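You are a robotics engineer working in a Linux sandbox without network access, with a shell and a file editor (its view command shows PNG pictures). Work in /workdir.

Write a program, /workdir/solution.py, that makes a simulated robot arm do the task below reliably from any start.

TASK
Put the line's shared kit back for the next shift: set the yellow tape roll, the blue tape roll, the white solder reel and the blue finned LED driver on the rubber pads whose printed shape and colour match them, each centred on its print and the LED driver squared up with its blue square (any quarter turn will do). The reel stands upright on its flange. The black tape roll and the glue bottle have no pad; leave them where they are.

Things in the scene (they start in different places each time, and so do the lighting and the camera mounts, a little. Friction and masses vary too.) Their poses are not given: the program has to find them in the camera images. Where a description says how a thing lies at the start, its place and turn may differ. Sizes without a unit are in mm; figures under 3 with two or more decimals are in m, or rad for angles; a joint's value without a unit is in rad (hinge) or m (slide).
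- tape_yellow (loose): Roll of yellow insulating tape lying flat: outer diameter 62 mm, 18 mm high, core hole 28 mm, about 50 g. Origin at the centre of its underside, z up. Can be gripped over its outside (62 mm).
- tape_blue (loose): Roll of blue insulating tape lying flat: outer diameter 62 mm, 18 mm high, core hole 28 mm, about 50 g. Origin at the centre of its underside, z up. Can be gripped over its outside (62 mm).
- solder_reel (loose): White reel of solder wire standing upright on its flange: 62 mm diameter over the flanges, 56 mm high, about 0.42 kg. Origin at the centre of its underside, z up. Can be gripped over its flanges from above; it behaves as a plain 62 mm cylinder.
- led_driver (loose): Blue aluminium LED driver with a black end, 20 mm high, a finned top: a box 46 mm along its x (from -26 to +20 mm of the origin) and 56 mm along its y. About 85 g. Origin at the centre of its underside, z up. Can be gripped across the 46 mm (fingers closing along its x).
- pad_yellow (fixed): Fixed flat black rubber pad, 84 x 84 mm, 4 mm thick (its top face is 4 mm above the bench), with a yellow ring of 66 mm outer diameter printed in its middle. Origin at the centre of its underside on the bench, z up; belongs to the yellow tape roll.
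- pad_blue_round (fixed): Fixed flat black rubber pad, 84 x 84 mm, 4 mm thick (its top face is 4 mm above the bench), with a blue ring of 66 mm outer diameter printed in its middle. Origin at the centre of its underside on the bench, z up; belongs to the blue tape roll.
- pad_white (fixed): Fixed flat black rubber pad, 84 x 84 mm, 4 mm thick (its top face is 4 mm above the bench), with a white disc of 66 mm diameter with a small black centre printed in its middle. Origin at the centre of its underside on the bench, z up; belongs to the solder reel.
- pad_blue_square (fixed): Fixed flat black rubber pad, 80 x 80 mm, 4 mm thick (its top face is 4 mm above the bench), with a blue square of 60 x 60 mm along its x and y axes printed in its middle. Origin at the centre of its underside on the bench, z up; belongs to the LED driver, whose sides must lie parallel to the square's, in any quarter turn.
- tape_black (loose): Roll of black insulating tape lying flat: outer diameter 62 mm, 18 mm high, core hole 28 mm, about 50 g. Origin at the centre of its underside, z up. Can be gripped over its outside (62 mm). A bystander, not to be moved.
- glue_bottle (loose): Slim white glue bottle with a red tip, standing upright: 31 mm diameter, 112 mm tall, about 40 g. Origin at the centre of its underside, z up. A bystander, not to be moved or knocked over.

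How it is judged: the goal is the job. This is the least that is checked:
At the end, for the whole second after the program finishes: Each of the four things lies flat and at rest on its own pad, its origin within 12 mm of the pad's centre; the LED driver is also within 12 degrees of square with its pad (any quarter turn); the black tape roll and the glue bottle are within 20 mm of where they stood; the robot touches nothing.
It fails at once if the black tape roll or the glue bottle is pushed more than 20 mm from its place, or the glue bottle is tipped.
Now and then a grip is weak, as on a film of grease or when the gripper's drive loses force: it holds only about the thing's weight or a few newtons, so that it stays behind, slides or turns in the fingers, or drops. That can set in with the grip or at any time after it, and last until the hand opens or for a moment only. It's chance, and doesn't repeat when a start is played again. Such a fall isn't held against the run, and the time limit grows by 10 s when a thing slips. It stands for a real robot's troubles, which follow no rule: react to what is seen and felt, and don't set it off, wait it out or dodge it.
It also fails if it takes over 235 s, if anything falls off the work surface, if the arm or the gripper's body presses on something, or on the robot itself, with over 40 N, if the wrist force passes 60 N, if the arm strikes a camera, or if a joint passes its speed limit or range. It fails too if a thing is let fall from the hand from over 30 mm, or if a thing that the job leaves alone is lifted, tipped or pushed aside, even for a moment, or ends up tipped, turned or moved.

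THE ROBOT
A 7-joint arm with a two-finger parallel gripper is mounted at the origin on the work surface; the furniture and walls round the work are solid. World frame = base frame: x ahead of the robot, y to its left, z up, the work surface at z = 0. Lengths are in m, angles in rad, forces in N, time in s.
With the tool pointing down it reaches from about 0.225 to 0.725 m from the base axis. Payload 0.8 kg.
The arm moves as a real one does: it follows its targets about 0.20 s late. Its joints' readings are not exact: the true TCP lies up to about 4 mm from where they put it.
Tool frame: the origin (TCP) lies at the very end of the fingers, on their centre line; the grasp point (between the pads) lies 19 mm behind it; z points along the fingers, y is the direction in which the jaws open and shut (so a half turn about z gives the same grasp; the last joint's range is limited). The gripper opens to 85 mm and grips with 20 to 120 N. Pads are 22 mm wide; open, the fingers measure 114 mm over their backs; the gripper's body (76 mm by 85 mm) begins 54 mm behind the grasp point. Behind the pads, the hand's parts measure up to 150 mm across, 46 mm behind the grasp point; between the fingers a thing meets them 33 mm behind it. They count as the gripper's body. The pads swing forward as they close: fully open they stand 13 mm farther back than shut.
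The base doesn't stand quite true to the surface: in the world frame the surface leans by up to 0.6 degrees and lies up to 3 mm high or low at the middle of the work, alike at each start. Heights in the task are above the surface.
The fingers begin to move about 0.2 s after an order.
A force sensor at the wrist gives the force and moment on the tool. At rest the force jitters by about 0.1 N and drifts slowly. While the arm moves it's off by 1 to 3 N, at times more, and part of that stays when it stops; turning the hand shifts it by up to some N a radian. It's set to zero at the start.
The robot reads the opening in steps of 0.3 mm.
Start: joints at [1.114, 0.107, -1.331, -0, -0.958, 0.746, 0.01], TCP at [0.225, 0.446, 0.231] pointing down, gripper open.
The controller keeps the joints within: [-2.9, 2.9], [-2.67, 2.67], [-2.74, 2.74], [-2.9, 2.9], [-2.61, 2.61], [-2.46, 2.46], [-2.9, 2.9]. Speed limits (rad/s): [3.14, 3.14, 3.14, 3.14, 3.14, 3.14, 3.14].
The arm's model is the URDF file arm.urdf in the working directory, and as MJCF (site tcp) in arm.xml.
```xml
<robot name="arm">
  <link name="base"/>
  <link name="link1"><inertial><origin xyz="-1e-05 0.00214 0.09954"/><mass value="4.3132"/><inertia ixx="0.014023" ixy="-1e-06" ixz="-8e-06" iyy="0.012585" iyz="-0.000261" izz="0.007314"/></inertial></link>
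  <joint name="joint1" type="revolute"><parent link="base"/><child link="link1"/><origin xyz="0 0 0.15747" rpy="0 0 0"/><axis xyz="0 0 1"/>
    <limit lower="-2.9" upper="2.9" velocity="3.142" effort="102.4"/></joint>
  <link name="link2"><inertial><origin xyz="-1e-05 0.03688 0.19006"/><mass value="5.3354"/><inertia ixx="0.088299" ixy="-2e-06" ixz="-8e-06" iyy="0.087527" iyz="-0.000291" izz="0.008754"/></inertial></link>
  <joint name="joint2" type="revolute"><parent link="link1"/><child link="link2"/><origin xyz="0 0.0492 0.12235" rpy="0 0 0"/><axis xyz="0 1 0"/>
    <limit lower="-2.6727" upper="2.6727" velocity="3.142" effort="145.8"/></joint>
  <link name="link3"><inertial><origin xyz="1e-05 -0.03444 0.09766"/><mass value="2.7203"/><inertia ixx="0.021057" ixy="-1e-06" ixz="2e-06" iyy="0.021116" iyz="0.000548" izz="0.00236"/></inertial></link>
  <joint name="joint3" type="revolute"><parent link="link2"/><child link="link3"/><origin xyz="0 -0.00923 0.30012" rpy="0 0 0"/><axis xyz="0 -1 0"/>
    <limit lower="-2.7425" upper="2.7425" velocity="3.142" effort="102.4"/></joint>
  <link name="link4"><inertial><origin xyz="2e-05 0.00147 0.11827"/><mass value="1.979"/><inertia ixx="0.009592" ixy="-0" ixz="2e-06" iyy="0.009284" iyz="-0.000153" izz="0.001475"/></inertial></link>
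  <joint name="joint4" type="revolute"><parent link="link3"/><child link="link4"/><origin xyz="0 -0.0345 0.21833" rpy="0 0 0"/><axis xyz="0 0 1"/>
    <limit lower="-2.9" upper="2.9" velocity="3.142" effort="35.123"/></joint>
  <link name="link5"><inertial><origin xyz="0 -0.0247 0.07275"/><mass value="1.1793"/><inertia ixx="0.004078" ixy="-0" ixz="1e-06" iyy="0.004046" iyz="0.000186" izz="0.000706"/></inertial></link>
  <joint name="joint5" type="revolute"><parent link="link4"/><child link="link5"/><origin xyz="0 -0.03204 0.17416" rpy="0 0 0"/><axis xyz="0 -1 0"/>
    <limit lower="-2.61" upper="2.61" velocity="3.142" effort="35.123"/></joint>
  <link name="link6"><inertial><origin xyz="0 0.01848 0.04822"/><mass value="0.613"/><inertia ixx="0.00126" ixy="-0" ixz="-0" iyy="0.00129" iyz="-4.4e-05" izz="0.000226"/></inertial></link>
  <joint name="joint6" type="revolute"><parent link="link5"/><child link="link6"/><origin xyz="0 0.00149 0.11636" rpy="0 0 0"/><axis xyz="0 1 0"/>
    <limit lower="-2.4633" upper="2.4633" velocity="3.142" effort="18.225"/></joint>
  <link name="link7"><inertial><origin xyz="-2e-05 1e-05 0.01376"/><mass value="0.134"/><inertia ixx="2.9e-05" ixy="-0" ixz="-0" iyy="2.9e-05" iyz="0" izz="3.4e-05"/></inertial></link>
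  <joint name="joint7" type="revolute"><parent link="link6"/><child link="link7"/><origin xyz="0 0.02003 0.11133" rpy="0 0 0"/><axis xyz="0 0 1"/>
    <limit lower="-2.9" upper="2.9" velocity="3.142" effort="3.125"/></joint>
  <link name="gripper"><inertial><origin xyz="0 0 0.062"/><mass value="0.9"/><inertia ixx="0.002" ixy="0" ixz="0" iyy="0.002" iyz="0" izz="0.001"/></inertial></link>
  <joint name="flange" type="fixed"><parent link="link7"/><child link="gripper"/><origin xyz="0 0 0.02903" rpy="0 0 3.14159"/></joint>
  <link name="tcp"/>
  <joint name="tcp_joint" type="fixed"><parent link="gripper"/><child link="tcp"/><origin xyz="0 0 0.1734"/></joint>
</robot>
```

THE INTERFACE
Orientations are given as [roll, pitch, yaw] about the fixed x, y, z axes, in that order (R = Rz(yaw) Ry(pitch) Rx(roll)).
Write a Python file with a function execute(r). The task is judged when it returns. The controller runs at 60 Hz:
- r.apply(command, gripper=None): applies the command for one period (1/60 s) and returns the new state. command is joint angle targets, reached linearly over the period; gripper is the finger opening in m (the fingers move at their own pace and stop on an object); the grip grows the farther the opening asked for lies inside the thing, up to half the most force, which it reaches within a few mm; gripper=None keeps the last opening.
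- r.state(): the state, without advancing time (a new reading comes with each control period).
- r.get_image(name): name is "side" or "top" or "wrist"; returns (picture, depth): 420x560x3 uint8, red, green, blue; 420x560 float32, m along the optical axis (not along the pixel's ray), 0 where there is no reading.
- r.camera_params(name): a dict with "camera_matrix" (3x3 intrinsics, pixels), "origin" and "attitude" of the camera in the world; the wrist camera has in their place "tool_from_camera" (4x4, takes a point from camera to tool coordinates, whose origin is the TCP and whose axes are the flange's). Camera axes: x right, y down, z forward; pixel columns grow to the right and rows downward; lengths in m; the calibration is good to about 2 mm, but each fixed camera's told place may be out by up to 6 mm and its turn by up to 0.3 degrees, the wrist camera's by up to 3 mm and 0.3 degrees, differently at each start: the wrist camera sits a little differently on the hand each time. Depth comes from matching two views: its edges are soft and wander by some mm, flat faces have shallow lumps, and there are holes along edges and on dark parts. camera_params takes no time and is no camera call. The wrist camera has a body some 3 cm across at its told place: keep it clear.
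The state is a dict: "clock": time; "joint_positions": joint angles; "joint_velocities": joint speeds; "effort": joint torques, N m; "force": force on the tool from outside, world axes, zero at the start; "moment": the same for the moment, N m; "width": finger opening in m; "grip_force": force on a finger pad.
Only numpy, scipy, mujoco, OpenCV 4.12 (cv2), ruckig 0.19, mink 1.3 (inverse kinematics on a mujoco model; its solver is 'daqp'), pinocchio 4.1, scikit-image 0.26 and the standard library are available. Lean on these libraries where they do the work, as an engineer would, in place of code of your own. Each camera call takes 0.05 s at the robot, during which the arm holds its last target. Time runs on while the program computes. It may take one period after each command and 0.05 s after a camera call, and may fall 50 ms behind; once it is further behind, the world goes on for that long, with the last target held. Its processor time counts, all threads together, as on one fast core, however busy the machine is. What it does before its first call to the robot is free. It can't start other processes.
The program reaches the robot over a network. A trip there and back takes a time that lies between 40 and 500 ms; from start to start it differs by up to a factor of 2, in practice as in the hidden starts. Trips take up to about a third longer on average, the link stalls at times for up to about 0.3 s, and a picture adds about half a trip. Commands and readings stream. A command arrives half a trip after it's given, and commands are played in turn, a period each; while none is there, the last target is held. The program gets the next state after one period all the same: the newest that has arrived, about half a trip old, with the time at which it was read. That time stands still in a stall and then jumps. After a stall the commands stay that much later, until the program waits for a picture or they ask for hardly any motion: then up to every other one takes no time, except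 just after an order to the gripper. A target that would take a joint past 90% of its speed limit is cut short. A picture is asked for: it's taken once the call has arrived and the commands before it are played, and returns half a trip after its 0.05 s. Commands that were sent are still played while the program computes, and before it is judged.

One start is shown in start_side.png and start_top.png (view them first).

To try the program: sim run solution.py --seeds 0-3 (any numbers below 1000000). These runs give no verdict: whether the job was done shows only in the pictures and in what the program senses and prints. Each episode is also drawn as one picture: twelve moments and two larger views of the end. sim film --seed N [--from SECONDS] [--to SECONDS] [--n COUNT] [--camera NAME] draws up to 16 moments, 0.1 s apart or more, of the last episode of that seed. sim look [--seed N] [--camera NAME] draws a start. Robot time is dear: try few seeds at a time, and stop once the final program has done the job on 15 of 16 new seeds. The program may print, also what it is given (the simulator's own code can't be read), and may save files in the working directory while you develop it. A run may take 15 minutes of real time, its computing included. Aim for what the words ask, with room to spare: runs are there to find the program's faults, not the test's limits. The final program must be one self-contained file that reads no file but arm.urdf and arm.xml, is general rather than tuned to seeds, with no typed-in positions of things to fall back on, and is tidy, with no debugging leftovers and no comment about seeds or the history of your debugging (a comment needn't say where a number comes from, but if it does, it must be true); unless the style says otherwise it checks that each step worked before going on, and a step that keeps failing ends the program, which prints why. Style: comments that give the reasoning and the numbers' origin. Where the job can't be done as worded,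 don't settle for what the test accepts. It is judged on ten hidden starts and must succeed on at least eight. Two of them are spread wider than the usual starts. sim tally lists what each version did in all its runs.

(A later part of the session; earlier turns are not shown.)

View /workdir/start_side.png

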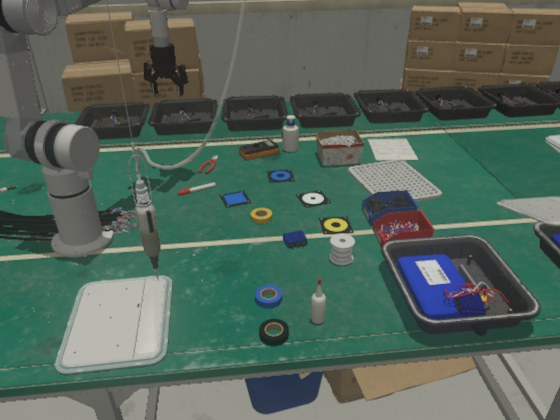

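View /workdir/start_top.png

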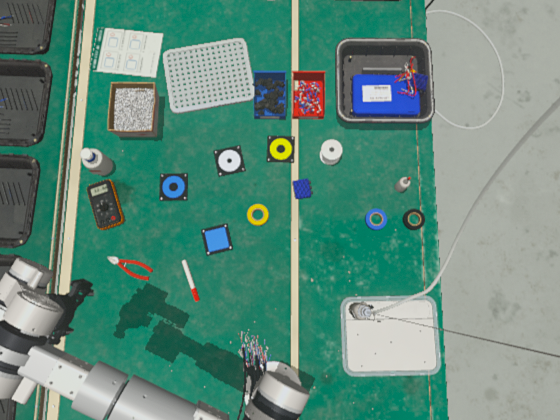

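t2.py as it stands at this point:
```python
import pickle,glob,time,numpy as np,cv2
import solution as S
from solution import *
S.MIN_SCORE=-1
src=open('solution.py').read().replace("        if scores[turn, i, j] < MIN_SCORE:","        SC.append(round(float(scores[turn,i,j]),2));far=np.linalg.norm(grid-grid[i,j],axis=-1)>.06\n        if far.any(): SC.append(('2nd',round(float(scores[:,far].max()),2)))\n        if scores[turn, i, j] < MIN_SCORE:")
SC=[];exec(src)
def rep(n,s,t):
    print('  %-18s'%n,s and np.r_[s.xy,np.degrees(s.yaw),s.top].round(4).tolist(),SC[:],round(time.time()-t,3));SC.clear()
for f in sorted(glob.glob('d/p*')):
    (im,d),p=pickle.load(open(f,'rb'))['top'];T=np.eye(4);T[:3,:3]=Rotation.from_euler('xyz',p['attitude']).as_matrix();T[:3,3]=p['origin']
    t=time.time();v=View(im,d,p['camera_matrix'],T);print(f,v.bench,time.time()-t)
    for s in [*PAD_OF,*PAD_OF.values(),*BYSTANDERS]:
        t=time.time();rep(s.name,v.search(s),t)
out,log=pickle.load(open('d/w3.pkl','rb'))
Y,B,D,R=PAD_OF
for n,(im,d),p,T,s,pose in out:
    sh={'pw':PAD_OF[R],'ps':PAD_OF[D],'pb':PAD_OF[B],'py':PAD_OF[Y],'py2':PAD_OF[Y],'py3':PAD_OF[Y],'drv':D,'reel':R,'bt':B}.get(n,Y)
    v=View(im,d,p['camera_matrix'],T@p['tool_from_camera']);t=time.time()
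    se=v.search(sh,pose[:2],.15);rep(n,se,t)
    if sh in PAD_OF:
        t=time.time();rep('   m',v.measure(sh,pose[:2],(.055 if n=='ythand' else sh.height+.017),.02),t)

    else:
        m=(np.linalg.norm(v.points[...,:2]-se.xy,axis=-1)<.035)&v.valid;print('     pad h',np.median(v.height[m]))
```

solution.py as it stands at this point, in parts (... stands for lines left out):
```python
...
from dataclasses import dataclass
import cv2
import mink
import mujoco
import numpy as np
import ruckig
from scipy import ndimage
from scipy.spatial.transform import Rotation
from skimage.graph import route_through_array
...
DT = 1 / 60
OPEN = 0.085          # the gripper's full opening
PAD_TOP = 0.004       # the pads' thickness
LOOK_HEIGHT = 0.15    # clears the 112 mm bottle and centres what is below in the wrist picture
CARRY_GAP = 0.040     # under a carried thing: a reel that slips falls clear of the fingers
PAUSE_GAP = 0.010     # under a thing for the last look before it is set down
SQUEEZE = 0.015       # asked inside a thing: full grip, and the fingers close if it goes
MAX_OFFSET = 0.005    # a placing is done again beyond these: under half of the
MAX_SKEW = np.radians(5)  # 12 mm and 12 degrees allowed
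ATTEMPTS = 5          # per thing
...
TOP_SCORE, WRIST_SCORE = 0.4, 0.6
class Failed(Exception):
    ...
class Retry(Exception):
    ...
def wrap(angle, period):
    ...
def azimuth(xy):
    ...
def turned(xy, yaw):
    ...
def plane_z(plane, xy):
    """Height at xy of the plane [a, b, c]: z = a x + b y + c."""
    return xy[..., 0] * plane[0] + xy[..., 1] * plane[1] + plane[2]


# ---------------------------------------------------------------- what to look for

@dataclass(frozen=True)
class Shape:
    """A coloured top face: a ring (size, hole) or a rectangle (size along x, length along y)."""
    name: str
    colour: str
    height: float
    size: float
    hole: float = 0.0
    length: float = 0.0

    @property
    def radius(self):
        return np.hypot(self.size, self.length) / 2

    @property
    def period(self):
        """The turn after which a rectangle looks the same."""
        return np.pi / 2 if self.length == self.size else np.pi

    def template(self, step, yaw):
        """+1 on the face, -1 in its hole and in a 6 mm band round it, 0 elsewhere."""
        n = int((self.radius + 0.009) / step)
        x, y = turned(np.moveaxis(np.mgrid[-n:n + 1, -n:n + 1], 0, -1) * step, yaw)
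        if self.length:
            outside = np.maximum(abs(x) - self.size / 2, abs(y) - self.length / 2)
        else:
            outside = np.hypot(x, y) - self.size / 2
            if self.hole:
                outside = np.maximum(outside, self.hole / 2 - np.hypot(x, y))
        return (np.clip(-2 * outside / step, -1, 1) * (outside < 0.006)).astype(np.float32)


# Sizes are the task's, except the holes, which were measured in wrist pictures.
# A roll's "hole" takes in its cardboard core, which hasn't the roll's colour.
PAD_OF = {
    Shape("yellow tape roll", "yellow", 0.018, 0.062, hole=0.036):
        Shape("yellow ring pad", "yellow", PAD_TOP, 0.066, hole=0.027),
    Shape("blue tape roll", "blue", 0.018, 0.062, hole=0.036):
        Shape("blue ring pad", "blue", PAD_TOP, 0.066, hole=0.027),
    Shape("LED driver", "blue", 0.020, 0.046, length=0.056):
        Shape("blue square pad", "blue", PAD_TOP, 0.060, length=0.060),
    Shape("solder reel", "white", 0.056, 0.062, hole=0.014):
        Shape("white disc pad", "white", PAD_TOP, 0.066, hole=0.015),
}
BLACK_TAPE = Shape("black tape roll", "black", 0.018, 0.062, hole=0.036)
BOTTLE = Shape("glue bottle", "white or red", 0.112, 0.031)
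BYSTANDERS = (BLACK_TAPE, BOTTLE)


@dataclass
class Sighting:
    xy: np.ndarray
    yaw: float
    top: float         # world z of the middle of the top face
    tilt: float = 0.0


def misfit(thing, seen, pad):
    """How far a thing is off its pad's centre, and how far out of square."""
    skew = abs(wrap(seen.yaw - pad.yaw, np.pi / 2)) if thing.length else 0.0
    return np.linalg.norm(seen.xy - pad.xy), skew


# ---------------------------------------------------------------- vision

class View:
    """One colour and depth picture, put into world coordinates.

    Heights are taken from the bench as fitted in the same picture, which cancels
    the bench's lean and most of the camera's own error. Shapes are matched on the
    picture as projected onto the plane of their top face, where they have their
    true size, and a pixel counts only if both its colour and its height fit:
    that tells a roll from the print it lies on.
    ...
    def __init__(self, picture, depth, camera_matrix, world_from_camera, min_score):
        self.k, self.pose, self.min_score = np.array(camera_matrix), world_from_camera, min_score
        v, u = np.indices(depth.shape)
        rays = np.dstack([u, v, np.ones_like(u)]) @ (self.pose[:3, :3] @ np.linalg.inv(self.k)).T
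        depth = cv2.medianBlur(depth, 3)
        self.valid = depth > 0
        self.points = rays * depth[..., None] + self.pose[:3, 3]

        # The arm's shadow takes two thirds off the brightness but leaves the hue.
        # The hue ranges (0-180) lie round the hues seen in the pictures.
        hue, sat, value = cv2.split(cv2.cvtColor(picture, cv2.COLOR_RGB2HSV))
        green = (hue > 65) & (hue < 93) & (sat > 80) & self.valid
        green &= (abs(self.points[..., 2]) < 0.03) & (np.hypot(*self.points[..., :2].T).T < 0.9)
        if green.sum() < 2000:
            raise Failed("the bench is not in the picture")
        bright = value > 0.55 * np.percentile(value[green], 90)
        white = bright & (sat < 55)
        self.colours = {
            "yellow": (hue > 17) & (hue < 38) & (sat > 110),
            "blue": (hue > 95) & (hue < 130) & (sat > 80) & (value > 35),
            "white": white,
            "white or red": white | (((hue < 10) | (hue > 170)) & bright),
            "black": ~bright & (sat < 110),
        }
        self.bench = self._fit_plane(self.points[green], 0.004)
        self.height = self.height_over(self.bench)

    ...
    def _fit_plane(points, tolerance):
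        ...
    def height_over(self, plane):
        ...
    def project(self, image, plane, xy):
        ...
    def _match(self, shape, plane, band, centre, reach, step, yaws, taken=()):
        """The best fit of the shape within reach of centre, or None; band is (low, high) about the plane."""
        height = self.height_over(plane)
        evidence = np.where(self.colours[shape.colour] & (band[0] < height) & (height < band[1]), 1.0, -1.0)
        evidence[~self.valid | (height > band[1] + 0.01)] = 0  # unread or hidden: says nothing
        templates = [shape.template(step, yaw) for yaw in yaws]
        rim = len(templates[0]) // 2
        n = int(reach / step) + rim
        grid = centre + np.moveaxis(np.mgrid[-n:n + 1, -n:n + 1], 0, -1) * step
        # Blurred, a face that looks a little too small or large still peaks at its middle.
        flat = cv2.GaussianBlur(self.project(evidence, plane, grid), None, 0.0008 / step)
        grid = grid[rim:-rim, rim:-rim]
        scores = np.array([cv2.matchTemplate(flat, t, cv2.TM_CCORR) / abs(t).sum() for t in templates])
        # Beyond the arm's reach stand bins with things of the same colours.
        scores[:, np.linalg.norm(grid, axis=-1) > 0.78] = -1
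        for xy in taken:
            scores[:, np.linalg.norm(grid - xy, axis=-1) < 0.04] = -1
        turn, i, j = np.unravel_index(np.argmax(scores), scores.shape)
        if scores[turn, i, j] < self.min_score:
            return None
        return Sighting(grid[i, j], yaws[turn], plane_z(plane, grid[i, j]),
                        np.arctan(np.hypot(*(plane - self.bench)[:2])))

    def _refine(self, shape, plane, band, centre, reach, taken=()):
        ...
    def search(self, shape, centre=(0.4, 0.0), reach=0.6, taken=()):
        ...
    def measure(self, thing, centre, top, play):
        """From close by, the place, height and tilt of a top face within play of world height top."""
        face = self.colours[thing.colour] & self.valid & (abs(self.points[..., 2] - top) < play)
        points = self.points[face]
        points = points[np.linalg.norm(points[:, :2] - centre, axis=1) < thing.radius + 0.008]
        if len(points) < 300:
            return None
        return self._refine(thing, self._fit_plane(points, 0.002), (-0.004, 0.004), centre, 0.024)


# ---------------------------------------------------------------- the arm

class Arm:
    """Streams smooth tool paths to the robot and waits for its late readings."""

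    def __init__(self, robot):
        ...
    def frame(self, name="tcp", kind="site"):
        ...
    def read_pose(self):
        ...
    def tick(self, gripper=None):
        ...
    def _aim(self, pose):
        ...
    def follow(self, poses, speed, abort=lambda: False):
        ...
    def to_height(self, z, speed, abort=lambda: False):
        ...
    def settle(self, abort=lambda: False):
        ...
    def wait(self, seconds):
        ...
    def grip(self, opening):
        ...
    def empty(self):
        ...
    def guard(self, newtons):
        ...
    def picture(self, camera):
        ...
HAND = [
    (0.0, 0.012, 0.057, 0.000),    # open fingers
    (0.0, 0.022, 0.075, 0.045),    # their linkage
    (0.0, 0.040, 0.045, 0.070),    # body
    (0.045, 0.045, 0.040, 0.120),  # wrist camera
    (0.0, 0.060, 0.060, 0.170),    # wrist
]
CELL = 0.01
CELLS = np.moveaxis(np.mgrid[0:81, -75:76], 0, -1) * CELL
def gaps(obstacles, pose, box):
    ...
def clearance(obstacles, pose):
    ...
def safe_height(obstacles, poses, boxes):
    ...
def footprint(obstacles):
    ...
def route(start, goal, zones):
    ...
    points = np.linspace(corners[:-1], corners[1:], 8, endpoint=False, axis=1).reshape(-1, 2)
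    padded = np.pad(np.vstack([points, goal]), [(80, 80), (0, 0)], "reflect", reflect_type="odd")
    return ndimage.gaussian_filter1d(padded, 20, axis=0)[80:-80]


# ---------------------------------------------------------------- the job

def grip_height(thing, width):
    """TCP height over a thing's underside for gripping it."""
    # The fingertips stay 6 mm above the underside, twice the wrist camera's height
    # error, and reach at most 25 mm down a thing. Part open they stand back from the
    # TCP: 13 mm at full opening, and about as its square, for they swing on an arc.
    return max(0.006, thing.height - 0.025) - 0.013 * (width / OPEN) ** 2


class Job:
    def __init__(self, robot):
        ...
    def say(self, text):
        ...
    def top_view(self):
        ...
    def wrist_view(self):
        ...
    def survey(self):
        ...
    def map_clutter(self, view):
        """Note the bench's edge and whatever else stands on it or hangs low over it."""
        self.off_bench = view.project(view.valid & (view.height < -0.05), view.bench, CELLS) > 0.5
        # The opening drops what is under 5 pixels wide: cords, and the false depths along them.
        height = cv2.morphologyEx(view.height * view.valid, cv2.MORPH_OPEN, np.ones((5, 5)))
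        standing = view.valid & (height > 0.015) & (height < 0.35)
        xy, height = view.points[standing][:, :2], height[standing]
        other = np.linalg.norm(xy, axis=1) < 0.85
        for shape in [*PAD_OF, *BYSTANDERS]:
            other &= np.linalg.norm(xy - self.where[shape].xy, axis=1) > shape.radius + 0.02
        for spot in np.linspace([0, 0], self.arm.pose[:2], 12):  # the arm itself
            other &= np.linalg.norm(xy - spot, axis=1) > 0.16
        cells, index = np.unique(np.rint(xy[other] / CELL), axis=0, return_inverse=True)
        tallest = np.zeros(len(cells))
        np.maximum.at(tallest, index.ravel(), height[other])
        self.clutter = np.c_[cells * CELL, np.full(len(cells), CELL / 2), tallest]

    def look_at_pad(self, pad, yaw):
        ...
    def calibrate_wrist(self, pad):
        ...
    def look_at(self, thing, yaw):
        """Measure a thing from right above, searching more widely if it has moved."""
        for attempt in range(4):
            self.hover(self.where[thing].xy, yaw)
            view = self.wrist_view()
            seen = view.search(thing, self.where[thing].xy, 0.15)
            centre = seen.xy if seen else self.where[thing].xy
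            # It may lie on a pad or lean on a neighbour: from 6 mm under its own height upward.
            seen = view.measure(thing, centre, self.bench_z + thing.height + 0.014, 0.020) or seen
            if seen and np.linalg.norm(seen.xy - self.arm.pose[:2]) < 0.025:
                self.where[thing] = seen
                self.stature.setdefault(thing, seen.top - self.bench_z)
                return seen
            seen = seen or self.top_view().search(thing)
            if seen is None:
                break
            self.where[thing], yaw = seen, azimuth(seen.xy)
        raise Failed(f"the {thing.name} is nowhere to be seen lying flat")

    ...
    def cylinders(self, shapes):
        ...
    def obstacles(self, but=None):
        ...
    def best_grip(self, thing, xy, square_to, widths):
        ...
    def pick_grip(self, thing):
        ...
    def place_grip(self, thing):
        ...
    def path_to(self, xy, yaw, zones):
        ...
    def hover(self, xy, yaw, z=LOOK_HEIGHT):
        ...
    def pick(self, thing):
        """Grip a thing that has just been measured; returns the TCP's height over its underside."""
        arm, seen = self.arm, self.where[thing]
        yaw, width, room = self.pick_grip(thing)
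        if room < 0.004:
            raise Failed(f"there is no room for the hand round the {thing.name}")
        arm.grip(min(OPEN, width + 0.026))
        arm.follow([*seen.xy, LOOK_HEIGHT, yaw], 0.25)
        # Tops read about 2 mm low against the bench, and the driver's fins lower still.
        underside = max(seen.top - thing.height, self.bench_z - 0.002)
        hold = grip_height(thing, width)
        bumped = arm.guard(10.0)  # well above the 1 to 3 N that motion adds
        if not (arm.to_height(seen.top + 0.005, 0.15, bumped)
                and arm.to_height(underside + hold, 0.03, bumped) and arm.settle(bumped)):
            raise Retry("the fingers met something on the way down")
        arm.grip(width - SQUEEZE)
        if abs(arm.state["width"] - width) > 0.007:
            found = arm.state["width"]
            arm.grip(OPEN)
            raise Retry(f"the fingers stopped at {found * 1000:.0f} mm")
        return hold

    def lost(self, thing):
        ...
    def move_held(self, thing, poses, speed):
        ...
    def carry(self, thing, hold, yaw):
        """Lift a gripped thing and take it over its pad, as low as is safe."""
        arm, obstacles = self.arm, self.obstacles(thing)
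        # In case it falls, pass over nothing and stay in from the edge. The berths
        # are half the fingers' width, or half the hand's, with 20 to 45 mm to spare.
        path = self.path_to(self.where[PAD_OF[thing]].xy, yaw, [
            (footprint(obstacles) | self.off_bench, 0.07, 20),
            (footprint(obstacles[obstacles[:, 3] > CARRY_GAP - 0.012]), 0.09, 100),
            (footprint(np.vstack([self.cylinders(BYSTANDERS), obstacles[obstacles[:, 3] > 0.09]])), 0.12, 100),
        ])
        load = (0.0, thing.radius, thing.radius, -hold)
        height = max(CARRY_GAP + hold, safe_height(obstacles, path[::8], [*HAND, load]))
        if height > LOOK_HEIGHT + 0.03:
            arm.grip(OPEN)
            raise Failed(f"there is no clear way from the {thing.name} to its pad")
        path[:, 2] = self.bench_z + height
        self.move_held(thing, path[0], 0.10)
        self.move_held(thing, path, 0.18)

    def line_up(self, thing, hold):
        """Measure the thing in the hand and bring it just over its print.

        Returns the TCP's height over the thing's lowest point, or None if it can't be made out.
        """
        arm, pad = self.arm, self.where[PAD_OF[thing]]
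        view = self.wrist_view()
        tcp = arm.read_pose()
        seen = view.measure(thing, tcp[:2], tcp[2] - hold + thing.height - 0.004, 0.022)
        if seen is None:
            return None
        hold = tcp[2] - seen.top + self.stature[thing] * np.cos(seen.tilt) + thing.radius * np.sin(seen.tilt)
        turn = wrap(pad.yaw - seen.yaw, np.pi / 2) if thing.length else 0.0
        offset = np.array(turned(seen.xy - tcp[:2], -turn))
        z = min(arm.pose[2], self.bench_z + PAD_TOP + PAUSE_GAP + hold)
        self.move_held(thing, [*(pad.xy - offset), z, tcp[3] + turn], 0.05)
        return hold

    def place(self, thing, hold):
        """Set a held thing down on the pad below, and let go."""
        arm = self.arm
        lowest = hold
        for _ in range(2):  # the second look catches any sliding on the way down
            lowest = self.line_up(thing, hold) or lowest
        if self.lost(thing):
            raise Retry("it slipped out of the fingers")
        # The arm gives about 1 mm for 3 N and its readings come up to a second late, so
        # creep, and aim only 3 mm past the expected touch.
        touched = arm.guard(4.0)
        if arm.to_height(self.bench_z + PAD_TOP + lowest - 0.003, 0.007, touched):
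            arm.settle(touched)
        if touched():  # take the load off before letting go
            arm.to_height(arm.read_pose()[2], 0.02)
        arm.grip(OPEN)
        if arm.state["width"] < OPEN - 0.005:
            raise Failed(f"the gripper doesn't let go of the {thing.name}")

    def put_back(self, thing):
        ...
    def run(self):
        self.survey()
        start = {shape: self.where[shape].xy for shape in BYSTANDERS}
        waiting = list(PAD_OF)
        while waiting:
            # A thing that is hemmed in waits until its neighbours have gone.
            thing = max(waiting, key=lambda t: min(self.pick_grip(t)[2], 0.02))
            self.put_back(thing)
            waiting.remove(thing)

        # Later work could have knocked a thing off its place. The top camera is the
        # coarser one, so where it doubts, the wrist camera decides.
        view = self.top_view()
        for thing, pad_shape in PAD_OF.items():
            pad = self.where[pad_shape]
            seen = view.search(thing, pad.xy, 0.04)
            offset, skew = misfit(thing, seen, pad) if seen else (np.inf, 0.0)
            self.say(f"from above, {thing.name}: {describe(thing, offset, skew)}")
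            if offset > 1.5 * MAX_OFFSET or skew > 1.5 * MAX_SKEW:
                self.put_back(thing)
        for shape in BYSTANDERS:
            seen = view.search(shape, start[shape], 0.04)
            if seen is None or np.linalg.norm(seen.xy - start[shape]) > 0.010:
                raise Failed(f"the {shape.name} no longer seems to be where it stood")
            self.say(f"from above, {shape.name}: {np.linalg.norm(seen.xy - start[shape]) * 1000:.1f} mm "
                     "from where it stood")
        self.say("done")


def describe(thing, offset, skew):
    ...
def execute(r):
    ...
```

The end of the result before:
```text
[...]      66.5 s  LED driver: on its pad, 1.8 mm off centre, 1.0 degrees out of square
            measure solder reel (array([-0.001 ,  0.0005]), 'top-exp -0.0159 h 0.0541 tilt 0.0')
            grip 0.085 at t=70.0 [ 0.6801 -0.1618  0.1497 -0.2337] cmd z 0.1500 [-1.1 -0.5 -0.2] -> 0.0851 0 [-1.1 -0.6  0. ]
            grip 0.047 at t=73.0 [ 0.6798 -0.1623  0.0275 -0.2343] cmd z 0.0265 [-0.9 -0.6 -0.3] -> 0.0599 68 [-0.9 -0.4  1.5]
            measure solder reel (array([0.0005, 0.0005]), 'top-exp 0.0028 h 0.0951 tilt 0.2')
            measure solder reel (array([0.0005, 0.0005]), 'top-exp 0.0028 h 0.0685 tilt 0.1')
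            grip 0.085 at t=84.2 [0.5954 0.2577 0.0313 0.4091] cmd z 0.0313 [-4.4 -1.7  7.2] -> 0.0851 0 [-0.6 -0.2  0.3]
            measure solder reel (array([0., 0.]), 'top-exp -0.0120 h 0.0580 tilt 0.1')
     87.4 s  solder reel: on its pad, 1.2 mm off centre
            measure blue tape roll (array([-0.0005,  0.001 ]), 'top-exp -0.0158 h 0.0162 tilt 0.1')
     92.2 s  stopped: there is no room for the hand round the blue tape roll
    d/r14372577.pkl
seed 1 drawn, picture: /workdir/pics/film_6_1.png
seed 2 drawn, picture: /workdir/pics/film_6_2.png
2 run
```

```bash
cd /workdir; cat > t3.py <<'E'
import pickle,numpy as np,cv2
from solution import *
np.set_printoptions(suppress=True,precision=3,linewidth=180)
p1,_=pickle.load(open('d/r14285699.pkl','rb'));p2,log=pickle.load(open('d/r14372577.pkl','rb'))
ims=[p1[-1][1][0],p1[-3][1][0],p2[-1][1][0]]+[p[1][0] for p in p2 if 52<p[3]['clock']<67][:3]
cv2.imwrite('m.png',np.vstack([np.hstack(ims[:3]),np.hstack(ims[3:6])])[...,::-1])
print(cv2.cvtColor(ims[0],cv2.COLOR_RGB2HSV)[195,215:300:5].T)
class R:
    def state(s): return p2[0][3]
    def apply(s,q,g=None): return p2[0][3]
    def get_image(s,n): return p2[0][1]
    def camera_params(s,n): return p2[0][2]
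j=Job(R())
try: j.survey()
except Exception as e: print(repr(e))
B=list(PAD_OF)[1];c=j.clutter;print(len(c),j.where[B].xy);print(c[np.linalg.norm(c[:,:2]-j.where[B].xy,axis=1)<.3])
print(log[(log[:,0]>23.9)&(log[:,0]<26)][::4][:,[0,15,16,17,18,19]])
E
python3 t3.py
```

View /workdir/m.png

```text
[[ 73  76  19  20  30  30  30  30  22  19  18  19  19  20  21  30  30]
 [107 112  71  79 147 149 147 147 153 129 126 137 131 134 155 144 146]
 [ 93 171  68  74 255 255 255 255 142 101 105 108 115 114 145 255 255]]
Failed("the arm doesn't reach its target")
461 [ 0.441 -0.391]
[[ 0.19  -0.24   0.005  0.015]
 [ 0.19  -0.23   0.005  0.015]
 [ 0.2   -0.23   0.005  0.037]
 [ 0.2   -0.22   0.005  0.059]
 [ 0.21  -0.24   0.005  0.145]
 [ 0.21  -0.23   0.005  0.201]
 [ 0.21  -0.22   0.005  0.216]
 [ 0.21  -0.21   0.005  0.216]
 [ 0.21  -0.2    0.005  0.204]
 [ 0.22  -0.23   0.005  0.234]
 [ 0.22  -0.22   0.005  0.277]
 [ 0.22  -0.21   0.005  0.277]
 [ 0.22  -0.2    0.005  0.224]
 [ 0.22  -0.19   0.005  0.194]
 [ 0.23  -0.22   0.005  0.277]
 [ 0.23  -0.21   0.005  0.277]
 [ 0.23  -0.2    0.005  0.226]
 [ 0.23  -0.19   0.005  0.194]
 [ 0.24  -0.23   0.005  0.24 ]
 [ 0.24  -0.22   0.005  0.274]
 [ 0.24  -0.21   0.005  0.269]
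 [ 0.24  -0.2    0.005  0.226]
 [ 0.25  -0.24   0.005  0.165]
 [ 0.25  -0.23   0.005  0.226]
 [ 0.25  -0.22   0.005  0.238]
 [ 0.25  -0.21   0.005  0.238]
 [ 0.25  -0.2    0.005  0.207]
 [ 0.49  -0.42   0.005  0.172]
 [ 0.5   -0.44   0.005  0.333]
 [ 0.51  -0.44   0.005  0.333]
 [ 0.53  -0.48   0.005  0.333]
 [ 0.54  -0.51   0.005  0.333]
 [ 0.54  -0.5    0.005  0.172]
 [ 0.55  -0.51   0.005  0.333]
 [ 0.57  -0.57   0.005  0.233]
 [ 0.57  -0.56   0.005  0.254]
 [ 0.59  -0.6    0.005  0.172]
 [ 0.6   -0.6    0.005  0.142]]
[[23.908 -1.339 -0.581  0.196  0.085  0.   ]
 [23.975 -1.228 -0.647  0.11   0.085  0.   ]
 [24.042 -1.066 -0.58   0.119  0.085  0.   ]
 [24.1   -0.928 -0.46   0.219  0.085  0.   ]
 [24.167 -0.915 -0.274  0.193  0.085  0.   ]
 [24.225 -0.952 -0.488  0.357  0.085  0.   ]
 [24.308 -1.    -0.472  0.125  0.085  0.   ]
 [24.367 -0.975 -0.437  0.213  0.085  0.   ]
 [24.442 -0.984 -0.431  0.165  0.085  0.   ]
 [24.5   -0.952 -0.525  0.281  0.077  0.   ]
 [24.558 -0.87  -0.544  0.31   0.069  0.   ]
 [24.625 -3.116  0.428 21.209  0.06  48.719]
 [24.7   -0.427 -2.188  0.016  0.059 64.304]
 [24.775 -1.833 -0.327  7.663  0.059 65.59 ]
 [24.817 -1.908 -0.295  3.211  0.059 64.737]
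 [24.892 -0.564 -0.246  0.222  0.06  24.753]
 [24.967 -1.06   0.102  0.261  0.061  7.085]
 [25.033 -1.074 -0.434  0.288  0.061  7.094]
 [25.1   -0.985 -0.468  0.533  0.061  6.843]
 [25.175 -1.099 -0.451  0.356  0.061  6.842]
 [25.233 -1.047 -0.425  0.533  0.061  6.844]
 [25.3   -1.073 -0.449  0.412  0.061  6.842]
 [25.375 -1.068 -0.431  0.421  0.061  6.843]
 [25.433 -0.571 -0.651  0.441  0.061  6.848]
 [25.508 -1.719 -0.691 -0.162  0.061  6.634]
 [25.558 -1.583 -0.733 -0.854  0.061  4.811]
 [25.625 -1.63   0.254 -0.253  0.061  2.491]
 [25.708 -1.251 -0.716  1.251  0.056  0.   ]
 [25.758  0.613 -1.412  0.565  0.049  0.   ]
 [25.833 -1.361 -0.455  0.407  0.047  0.   ]
 [25.908 -0.812 -1.056 -0.242  0.047  0.   ]
 [25.975 -0.865 -1.065 -0.083  0.047  0.   ]]
```

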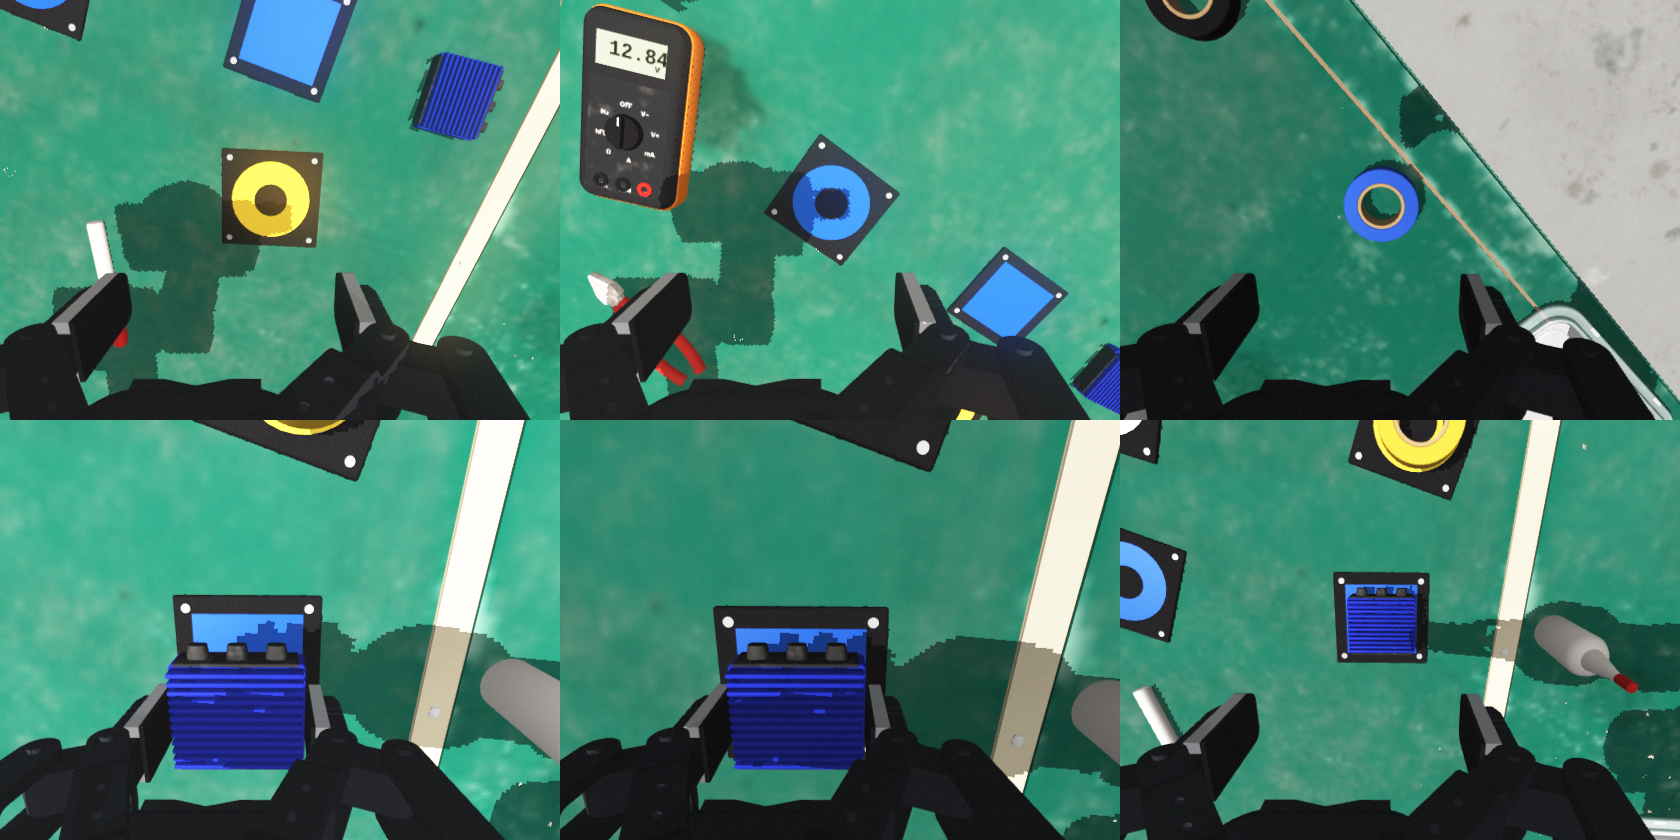

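```bash
cd /workdir; python3 - <<'E'
s=open('solution.py').read()
def rp(a,b):
    global s
    assert s.count(a)==1,a
    s=s.replace(a,b)
rp('''"yellow": (hue > 17) & (hue < 38) & (sat > 110),
            "blue": (hue > 95) & (hue < 130) & (sat > 80) & (value > 35),''','''"yellow": (hue > 17) & (hue < 38) & (sat > 80),
            "blue": (hue > 92) & (hue < 130) & (sat > 60) & (value > 35),''')
rp('''        self.bench = self._fit''','''        self.brightness = np.sqrt(value / 255)
        self.bench = self._fit''')
rp('''        evidence = np.where(self.colours[shape.colour] & (band[0] < height) & (height < band[1]), 1.0, -1.0)
        evidence[~self.valid | (height > band[1] + 0.01)] = 0  # unread or hidden: says nothing
''','''        evidence = 1.0 * (self.colours[shape.colour] & (band[0] < height) & (height < band[1]))
        evidence[~self.valid | (height > band[1] + 0.01)] = 0.5  # unread or hidden: says nothing
        if shape in PAD_OF.values():
            # Glare lends the black rubber the print's hue, but the print stays the brighter.
            evidence *= self.brightness
''')
rp('''np.array([cv2.matchTemplate(flat, t, cv2.TM_CCORR) / abs(t).sum() for t in templates])''','''np.array([correlation(flat, *template) for template in templates])''')
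rp("len(templates[0]) // 2","len(templates[0][0]) // 2")
rp('''"""+1 on the face, -1 in its hole and in a 6 mm band round it, 0 elsewhere."""''','''"""The face, and the pixels that count: the face, its hole and a 6 mm band round it."""''')
rp("return (np.clip(-2 * outside / step, -1, 1) * (outside < 0.006)).astype(np.float32)","return np.clip(0.5 - outside / step, 0, 1).astype(np.float32), (outside < 0.006).astype(np.float32)")
rp('''class View:
''','''def correlation(image, face, mask):
    """Normalised correlation under a mask, with a floor on the variance so that blank areas score low."""
    weights = mask / mask.sum()
    face = face - (face * weights).sum()
    product, mean, square = (cv2.matchTemplate(a, b, cv2.TM_CCORR) for a, b in
                             [(image, face * weights), (image, weights), (image ** 2, weights)])
    return product / np.sqrt(np.maximum(square - mean ** 2, 0.04) * (face ** 2 * weights).sum())


class View:
''')
rp('''        # The opening drops what is under 5 pixels wide: cords, and the false depths along them.
        height = cv2.morphologyEx(view.height * view.valid, cv2.MORPH_OPEN, np.ones((5, 5)))
        standing = view.valid & (height > 0.015) & (height < 0.35)
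        xy, height = view.points[standing][:, :2], height[standing]
''','''        # Cords overhead trail false depths along their edges, down to the bench: drop
        # what borders on something high, and what is under 7 pixels (20 mm) wide.
        overhead = ndimage.binary_dilation(view.valid & (view.height > 0.35), iterations=4)
        standing = ndimage.binary_opening(view.valid & (view.height > 0.015) & ~overhead, np.ones((7, 7)))
        xy, height = view.points[standing][:, :2], view.height[standing]
''')
# the driver's origin
rp('''    length: float = 0.0

''','''    length: float = 0.0
    lead: float = 0.0  # how far the thing's centre lies from the face's, along x

''')
rp('''0.046, length=0.056):''','''0.046, length=0.056, lead=0.003):''')
rp('''hasn't the roll's colour.
''','''hasn't the roll's colour. The
# driver's blue body runs from -26 to +20 mm, and its black end juts out beyond that.
''')
rp('''    tilt: float = 0.0

''','''    tilt: float = 0.0

    def point_towards(self, heading):
        """Settle the half turn that a rectangle's outline leaves open."""
        self.yaw = heading + wrap(self.yaw - heading, np.pi)

    def centre(self, shape):
        return self.xy + shape.lead * np.array([np.cos(self.yaw), np.sin(self.yaw)])

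''')
rp("np.linalg.norm(seen.xy - pad.xy), skew","np.linalg.norm(seen.centre(thing) - pad.xy), skew")
rp('''(-0.004, 0.004), centre, 0.024)
''','''(-0.004, 0.004), centre, 0.024)

    def black_end(self, thing, seen):
        """The heading of the driver's end from which something not blue juts out."""
        raised = self.valid & ~self.colours[thing.colour] & (abs(self.points[..., 2] - seen.top) < 0.009)
        x, y = turned(self.points[raised][:, :2] - seen.xy, seen.yaw)
        at_ends = (abs(abs(x) - thing.size / 2 - 0.004) < 0.004) & (abs(y) < thing.length / 2)
        return seen.yaw if x[at_ends].sum() > 0 else seen.yaw + np.pi
''')
rp('''                self.stature.setdefault(thing, seen.top - self.bench_z)
''','''                self.stature.setdefault(thing, seen.top - self.bench_z)
                if thing.lead:
                    seen.point_towards(view.black_end(thing, seen))
''')
rp('''        """Grip a thing that has just been measured; returns the TCP's height over its underside."""''','''        """Grip a thing that has just been measured, and return how it is held."""''')
rp('''        hold = grip_height(thing, width)
''','''        hold = Hold(grip_height(thing, width), seen.yaw - yaw)
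''')
rp("underside + hold, 0.03","underside + hold.height, 0.03")
rp("thing.radius, -hold)","thing.radius, -hold.height)")
rp("CARRY_GAP + hold,","CARRY_GAP + hold.height,")
rp('''def grip_height''','''@dataclass
class Hold:
    """How a thing was gripped."""
    height: float  # of the TCP over its underside
    turn: float    # its yaw less the tool's


def grip_height''')
rp("tcp[2] - hold + thing.height","tcp[2] - hold.height + thing.height")
rp("        hold = tcp[2] - seen.top +","        seen.point_towards(tcp[3] + hold.turn)\n        lowest = tcp[2] - seen.top +")
rp("turned(seen.xy - tcp[:2], -turn)","turned(seen.centre(thing) - tcp[:2], -turn)")
rp('''PAUSE_GAP + hold)''','''PAUSE_GAP + lowest)''')
rp('''0.05)
        return hold
''','''0.05)
        return lowest
''')
rp("lowest = hold\n","lowest = hold.height\n")
rp('''            offset, skew = misfit(thing, seen, pad) if seen else (np.inf, 0.0)
            self.say(f"from above, {thing.name}: {describe(thing, offset, skew)}")
            if offset > 1.5 * MAX_OFFSET or skew > 1.5 * MAX_SKEW:
                self.put_back(thing)
''','''            if seen:
                seen.point_towards(self.where[thing].yaw)
                offset, skew = misfit(thing, seen, pad)
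                self.say(f"from above, {thing.name}: {describe(thing, offset, skew)}")
            if not seen or offset > 1.5 * MAX_OFFSET or skew > 1.5 * MAX_SKEW:
                self.put_back(thing)
''')
open('solution.py','w').write(s)
s=open('t2.py').read().split("\n    else:")[0]
s=s.replace("self.min_score","").replace("< MIN_SCORE:","< self.min_score:").replace("T);print(f","T,0);print(f").replace("['tool_from_camera']);","['tool_from_camera'],0);")
s+='''
class R:
    def state(s): return {'joint_positions':np.zeros(7)}
a=Arm(R())
for f in ['d/r14285699.pkl']:
    for n,(im,d),p,st in pickle.load(open(f,'rb'))[0][1:]:
        a.state=st;v=View(im,d,p['camera_matrix'],a.frame()@p['tool_from_camera'],0)
        for sh in PAD_OF.values():
            t=time.time();se=v.search(sh,a.frame()[:2,3],.03)
            if SC[-1]>.45: rep(sh.name,se,t)
            SC.clear()
        print()
'''
open('t2.py','w').write(s)
E
python3 t2.py; python3 t3.py | head -50
```

```text
d/p13707915.pkl [ 0.00333567 -0.00224961  0.00546754] 0.027405738830566406
  yellow tape roll   [0.382, -0.4365, 0.0, 0.0277] [0.93, ('2nd', 0.54), 0.91] 0.056
  blue tape roll     [0.3915, -0.197, 0.0, 0.0272] [0.84, ('2nd', 0.54), 0.83] 0.035
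  LED driver         [0.661, -0.054, 177.5, 0.0298] [0.82, ('2nd', 0.69), 0.81] 0.402
  solder reel        [0.521, -0.0945, 0.0, 0.0654] [0.87, ('2nd', 0.57), 0.86] 0.038
  yellow ring pad    [0.5075, 0.044, 0.0, 0.0111] [0.88, ('2nd', 0.74), 0.86] 0.039
  blue ring pad      [0.393, 0.1745, 0.0, 0.0104] [0.87, ('2nd', 0.74), 0.87] 0.037
  blue square pad    [0.5305, 0.1985, 15.5, 0.0108] [0.89, ('2nd', 0.8), 0.88] 0.261
  white disc pad     [0.5365, 0.341, 0.0, 0.0105] [0.88, ('2nd', 0.42), 0.87] 0.033
  black tape roll    [0.6385, -0.2295, 0.0, 0.0281] [0.75, ('2nd', 0.54), 0.73] 0.031
  glue bottle        [0.597, -0.366, 0.0, 0.0833] [0.85, ('2nd', 0.58), 0.85] 0.027
d/p13708245.pkl [ 0.00386398  0.00506331 -0.00448993] 0.010207891464233398
  yellow tape roll   [0.545, -0.2535, 0.0, 0.0163] [0.78, ('2nd', 0.64), 0.78] 0.032
  blue tape roll     [0.529, -0.161, 0.0, 0.0167] [0.8, ('2nd', 0.64), 0.8] 0.032
  LED driver         [0.5405, 0.0205, 90.0, 0.0197] [0.8, ('2nd', 0.67), 0.79] 0.345
  solder reel        [0.6275, -0.128, 0.0, 0.0553] [0.89, ('2nd', 0.65), 0.87] 0.033
  yellow ring pad    [0.419, 0.1315, 0.0, 0.0018] [0.85, ('2nd', 0.71), 0.85] 0.032
  blue ring pad      [0.5365, 0.346, 0.0, 0.0033] [0.88, ('2nd', 0.71), 0.87] 0.032
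  blue square pad    [0.547, 0.158, -2.0, 0.0024] [0.9, ('2nd', 0.75), 0.88] 0.251
  white disc pad     [0.7125, 0.021, 0.0, 0.0024] [0.87, ('2nd', 0.6), 0.87] 0.034
  black tape roll    [0.4245, -0.229, 0.0, 0.016] [0.75, ('2nd', 0.64), 0.75] 0.031
  glue bottle        [0.589, -0.359, 0.0, 0.071] [0.77, ('2nd', 0.61), 0.77] 0.027
d/p13708561.pkl [0.00610942 0.00344627 0.00259355] 0.010143518447875977
  yellow tape roll   [0.5765, -0.183, 0.0, 0.0255] [0.8, ('2nd', 0.63), 0.8] 0.031
  blue tape roll     [0.441, -0.391, 0.0, 0.0239] [0.85, ('2nd', 0.63), 0.86] 0.031
  LED driver         [0.618, -0.3085, 110.5, 0.0273] [0.88, ('2nd', 0.69), 0.87] 0.343
  solder reel        [0.686, -0.157, 0.0, 0.0642] [0.85, ('2nd', 0.64), 0.84] 0.032
  yellow ring pad    [0.5955, 0.035, 0.0, 0.0104] [0.87, ('2nd', 0.58), 0.86] 0.032
  blue ring pad      [0.4585, 0.266, 0.0, 0.0103] [0.87, ('2nd', 0.6), 0.86] 0.032
  blue square pad    [0.4445, 0.052, 4.5, 0.0095] [0.88, ('2nd', 0.68), 0.87] 0.268
  white disc pad     [0.601, 0.2635, 0.0, 0.0112] [0.88, ('2nd', 0.59), 0.87] 0.034
  black tape roll    [0.6455, -0.3955, 0.0, 0.0252] [0.79, ('2nd', 0.63), 0.78] 0.031
  glue bottle        [0.441, -0.0935, 0.0, 0.08] [0.91, ('2nd', 0.58), 0.9] 0.03
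  pw                 [0.5385, 0.342, 0.0, 0.0086] [0.95, ('2nd', 0.25), 0.98] 0.01
  ps                 [0.5315, 0.1985, 15.0, 0.0086] [0.89, ('2nd', 0.57), 0.92] 0.137
  pb                 [0.394, 0.1755, 0.0, 0.0079] [0.94, ('2nd', 0.42), 0.96] 0.01
  py                 [0.5075, 0.0445, 0.0, 0.0082] [0.98, ('2nd', 0.39), 0.97] 0.009
  py2                [0.5075, 0.046, 0.0, 0.0082] [0.98, ('2nd', 0.27), 0.97] 0.01
  py3                [0.506, 0.0445, 0.0, 0.0082] [0.95, ('2nd', 0.33), 0.96] 0.01
  drv                [0.664, -0.054, 172.5, 0.0269] [0.91, ('2nd', 0.58), 0.93] 0.133
     m               [0.6625, -0.0535, 172.5, 0.0212] [0.95, 0.95] 0.137
  reel               [0.521, -0.0955, 0.0, 0.0621] [0.89, ('2nd', 0.41), 0.92] 0.01
     m               [0.52, -0.095, 0.0, 0.0584] [0.94, 0.96] 0.011
  bt                 [0.389, -0.1975, 0.0, 0.0234] [0.94, ('2nd', 0.32), 0.94] 0.009
     m               [0.3875, -0.197, 0.0, 0.0196] [0.9, 0.93] 0.01
  yt                 [0.379, -0.4365, 0.0, 0.0229] [0.93, ('2nd', 0.31), 0.95] 0.01
     m               [0.378, -0.436, 0.0, 0.0191] [0.94, 0.95] 0.01
  ytlow              [0.3815, -0.437, 0.0, 0.0228] [0.93, ('2nd', 0.32), 0.95] 0.009
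     m               [0.3795, -0.436, 0.0, 0.019] [0.91, 0.95] 0.01
  ythand             [0.365, -0.4405, 0.0, 0.0232] [0.31, ('2nd', 0.3), 0.31] 0.009
     m               [0.38, -0.444, 0.0, 0.0552] [0.9, 0.92] 0.01
  yt2                [0.3805, -0.446, 0.0, 0.0232] [0.93, ('2nd', 0.32), 0.95] 0.01
     m               [0.3795, -0.4455, 0.0, 0.0194] [0.93, 0.95] 0.01
  blue ring pad      [0.5394, 0.333, 0.0, 0.0075] [0.87, 0.89] 0.012
  blue square pad    [0.5389, 0.3325, 35.5, 0.0075] [0.58, 0.57] 0.142

  blue ring pad      [0.5405, 0.335, 0.0, 0.0073] [0.85, 0.85] 0.01
  blue square pad    [0.5405, 0.334, 35.5, 0.0073] [0.67, 0.66] 0.142

  blue ring pad      [0.539, 0.3345, 0.0, 0.0073] [0.86, 0.86] 0.009
  blue square pad    [0.5405, 0.3345, 49.0, 0.0073] [0.68, 0.67] 0.138

  yellow ring pad    [0.4207, 0.1208, 0.0, 0.0066] [0.88, 0.87] 0.009

  yellow ring pad    [0.4206, 0.1205, 0.0, 0.0065] [0.87, 0.86] 0.011

[[ 73  76  19  20  30  30  30  30  22  19  18  19  19  20  21  30  30]
 [107 112  71  79 147 149 147 147 153 129 126 137 131 134 155 144 146]
 [ 93 171  68  74 255 255 255 255 142 101 105 108 115 114 145 255 255]]
Failed("the arm doesn't reach its target")
393 [ 0.441 -0.391]
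[[ 0.2   -0.23   0.005  0.07 ]
 [ 0.2   -0.22   0.005  0.145]
 [ 0.21  -0.24   0.005  0.175]
 [ 0.21  -0.23   0.005  0.201]
 [ 0.21  -0.22   0.005  0.219]
 [ 0.21  -0.21   0.005  0.217]
 [ 0.21  -0.2    0.005  0.204]
 [ 0.22  -0.23   0.005  0.234]
 [ 0.22  -0.22   0.005  0.283]
 [ 0.22  -0.21   0.005  0.277]
 [ 0.22  -0.2    0.005  0.224]
 [ 0.22  -0.19   0.005  0.2  ]
 [ 0.23  -0.22   0.005  0.3  ]
 [ 0.23  -0.21   0.005  0.288]
 [ 0.23  -0.2    0.005  0.228]
 [ 0.23  -0.19   0.005  0.2  ]
 [ 0.24  -0.23   0.005  0.24 ]
 [ 0.24  -0.22   0.005  0.291]
 [ 0.24  -0.21   0.005  0.269]
 [ 0.24  -0.2    0.005  0.228]
 [ 0.25  -0.24   0.005  0.165]
 [ 0.25  -0.23   0.005  0.226]
 [ 0.25  -0.22   0.005  0.245]
 [ 0.25  -0.21   0.005  0.241]
 [ 0.25  -0.2    0.005  0.207]]
[[23.908 -1.339 -0.581  0.196  0.085  0.   ]
 [23.975 -1.228 -0.647  0.11   0.085  0.   ]
 [24.042 -1.066 -0.58   0.119  0.085  0.   ]
 [24.1   -0.928 -0.46   0.219  0.085  0.   ]
 [24.167 -0.915 -0.274  0.193  0.085  0.   ]
 [24.225 -0.952 -0.488  0.357  0.085  0.   ]
 [24.308 -1.    -0.472  0.125  0.085  0.   ]
 [24.367 -0.975 -0.437  0.213  0.085  0.   ]
 [24.442 -0.984 -0.431  0.165  0.085  0.   ]
 [24.5   -0.952 -0.525  0.281  0.077  0.   ]
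 [24.558 -0.87  -0.544  0.31   0.069  0.   ]
 [24.625 -3.116  0.428 21.209  0.06  48.719]
 [24.7   -0.427 -2.188  0.016  0.059 64.304]
 [24.775 -1.833 -0.327  7.663  0.059 65.59 ]
 [24.817 -1.908 -0.295  3.211  0.059 64.737]
 [24.892 -0.564 -0.246  0.222  0.06  24.753]
 [24.967 -1.06   0.102  0.261  0.061  7.085]
 [25.033 -1.074 -0.434  0.288  0.061  7.094]
 [25.1   -0.985 -0.468  0.533  0.061  6.843]
 [25.175 -1.099 -0.451  0.356  0.061  6.842]
```

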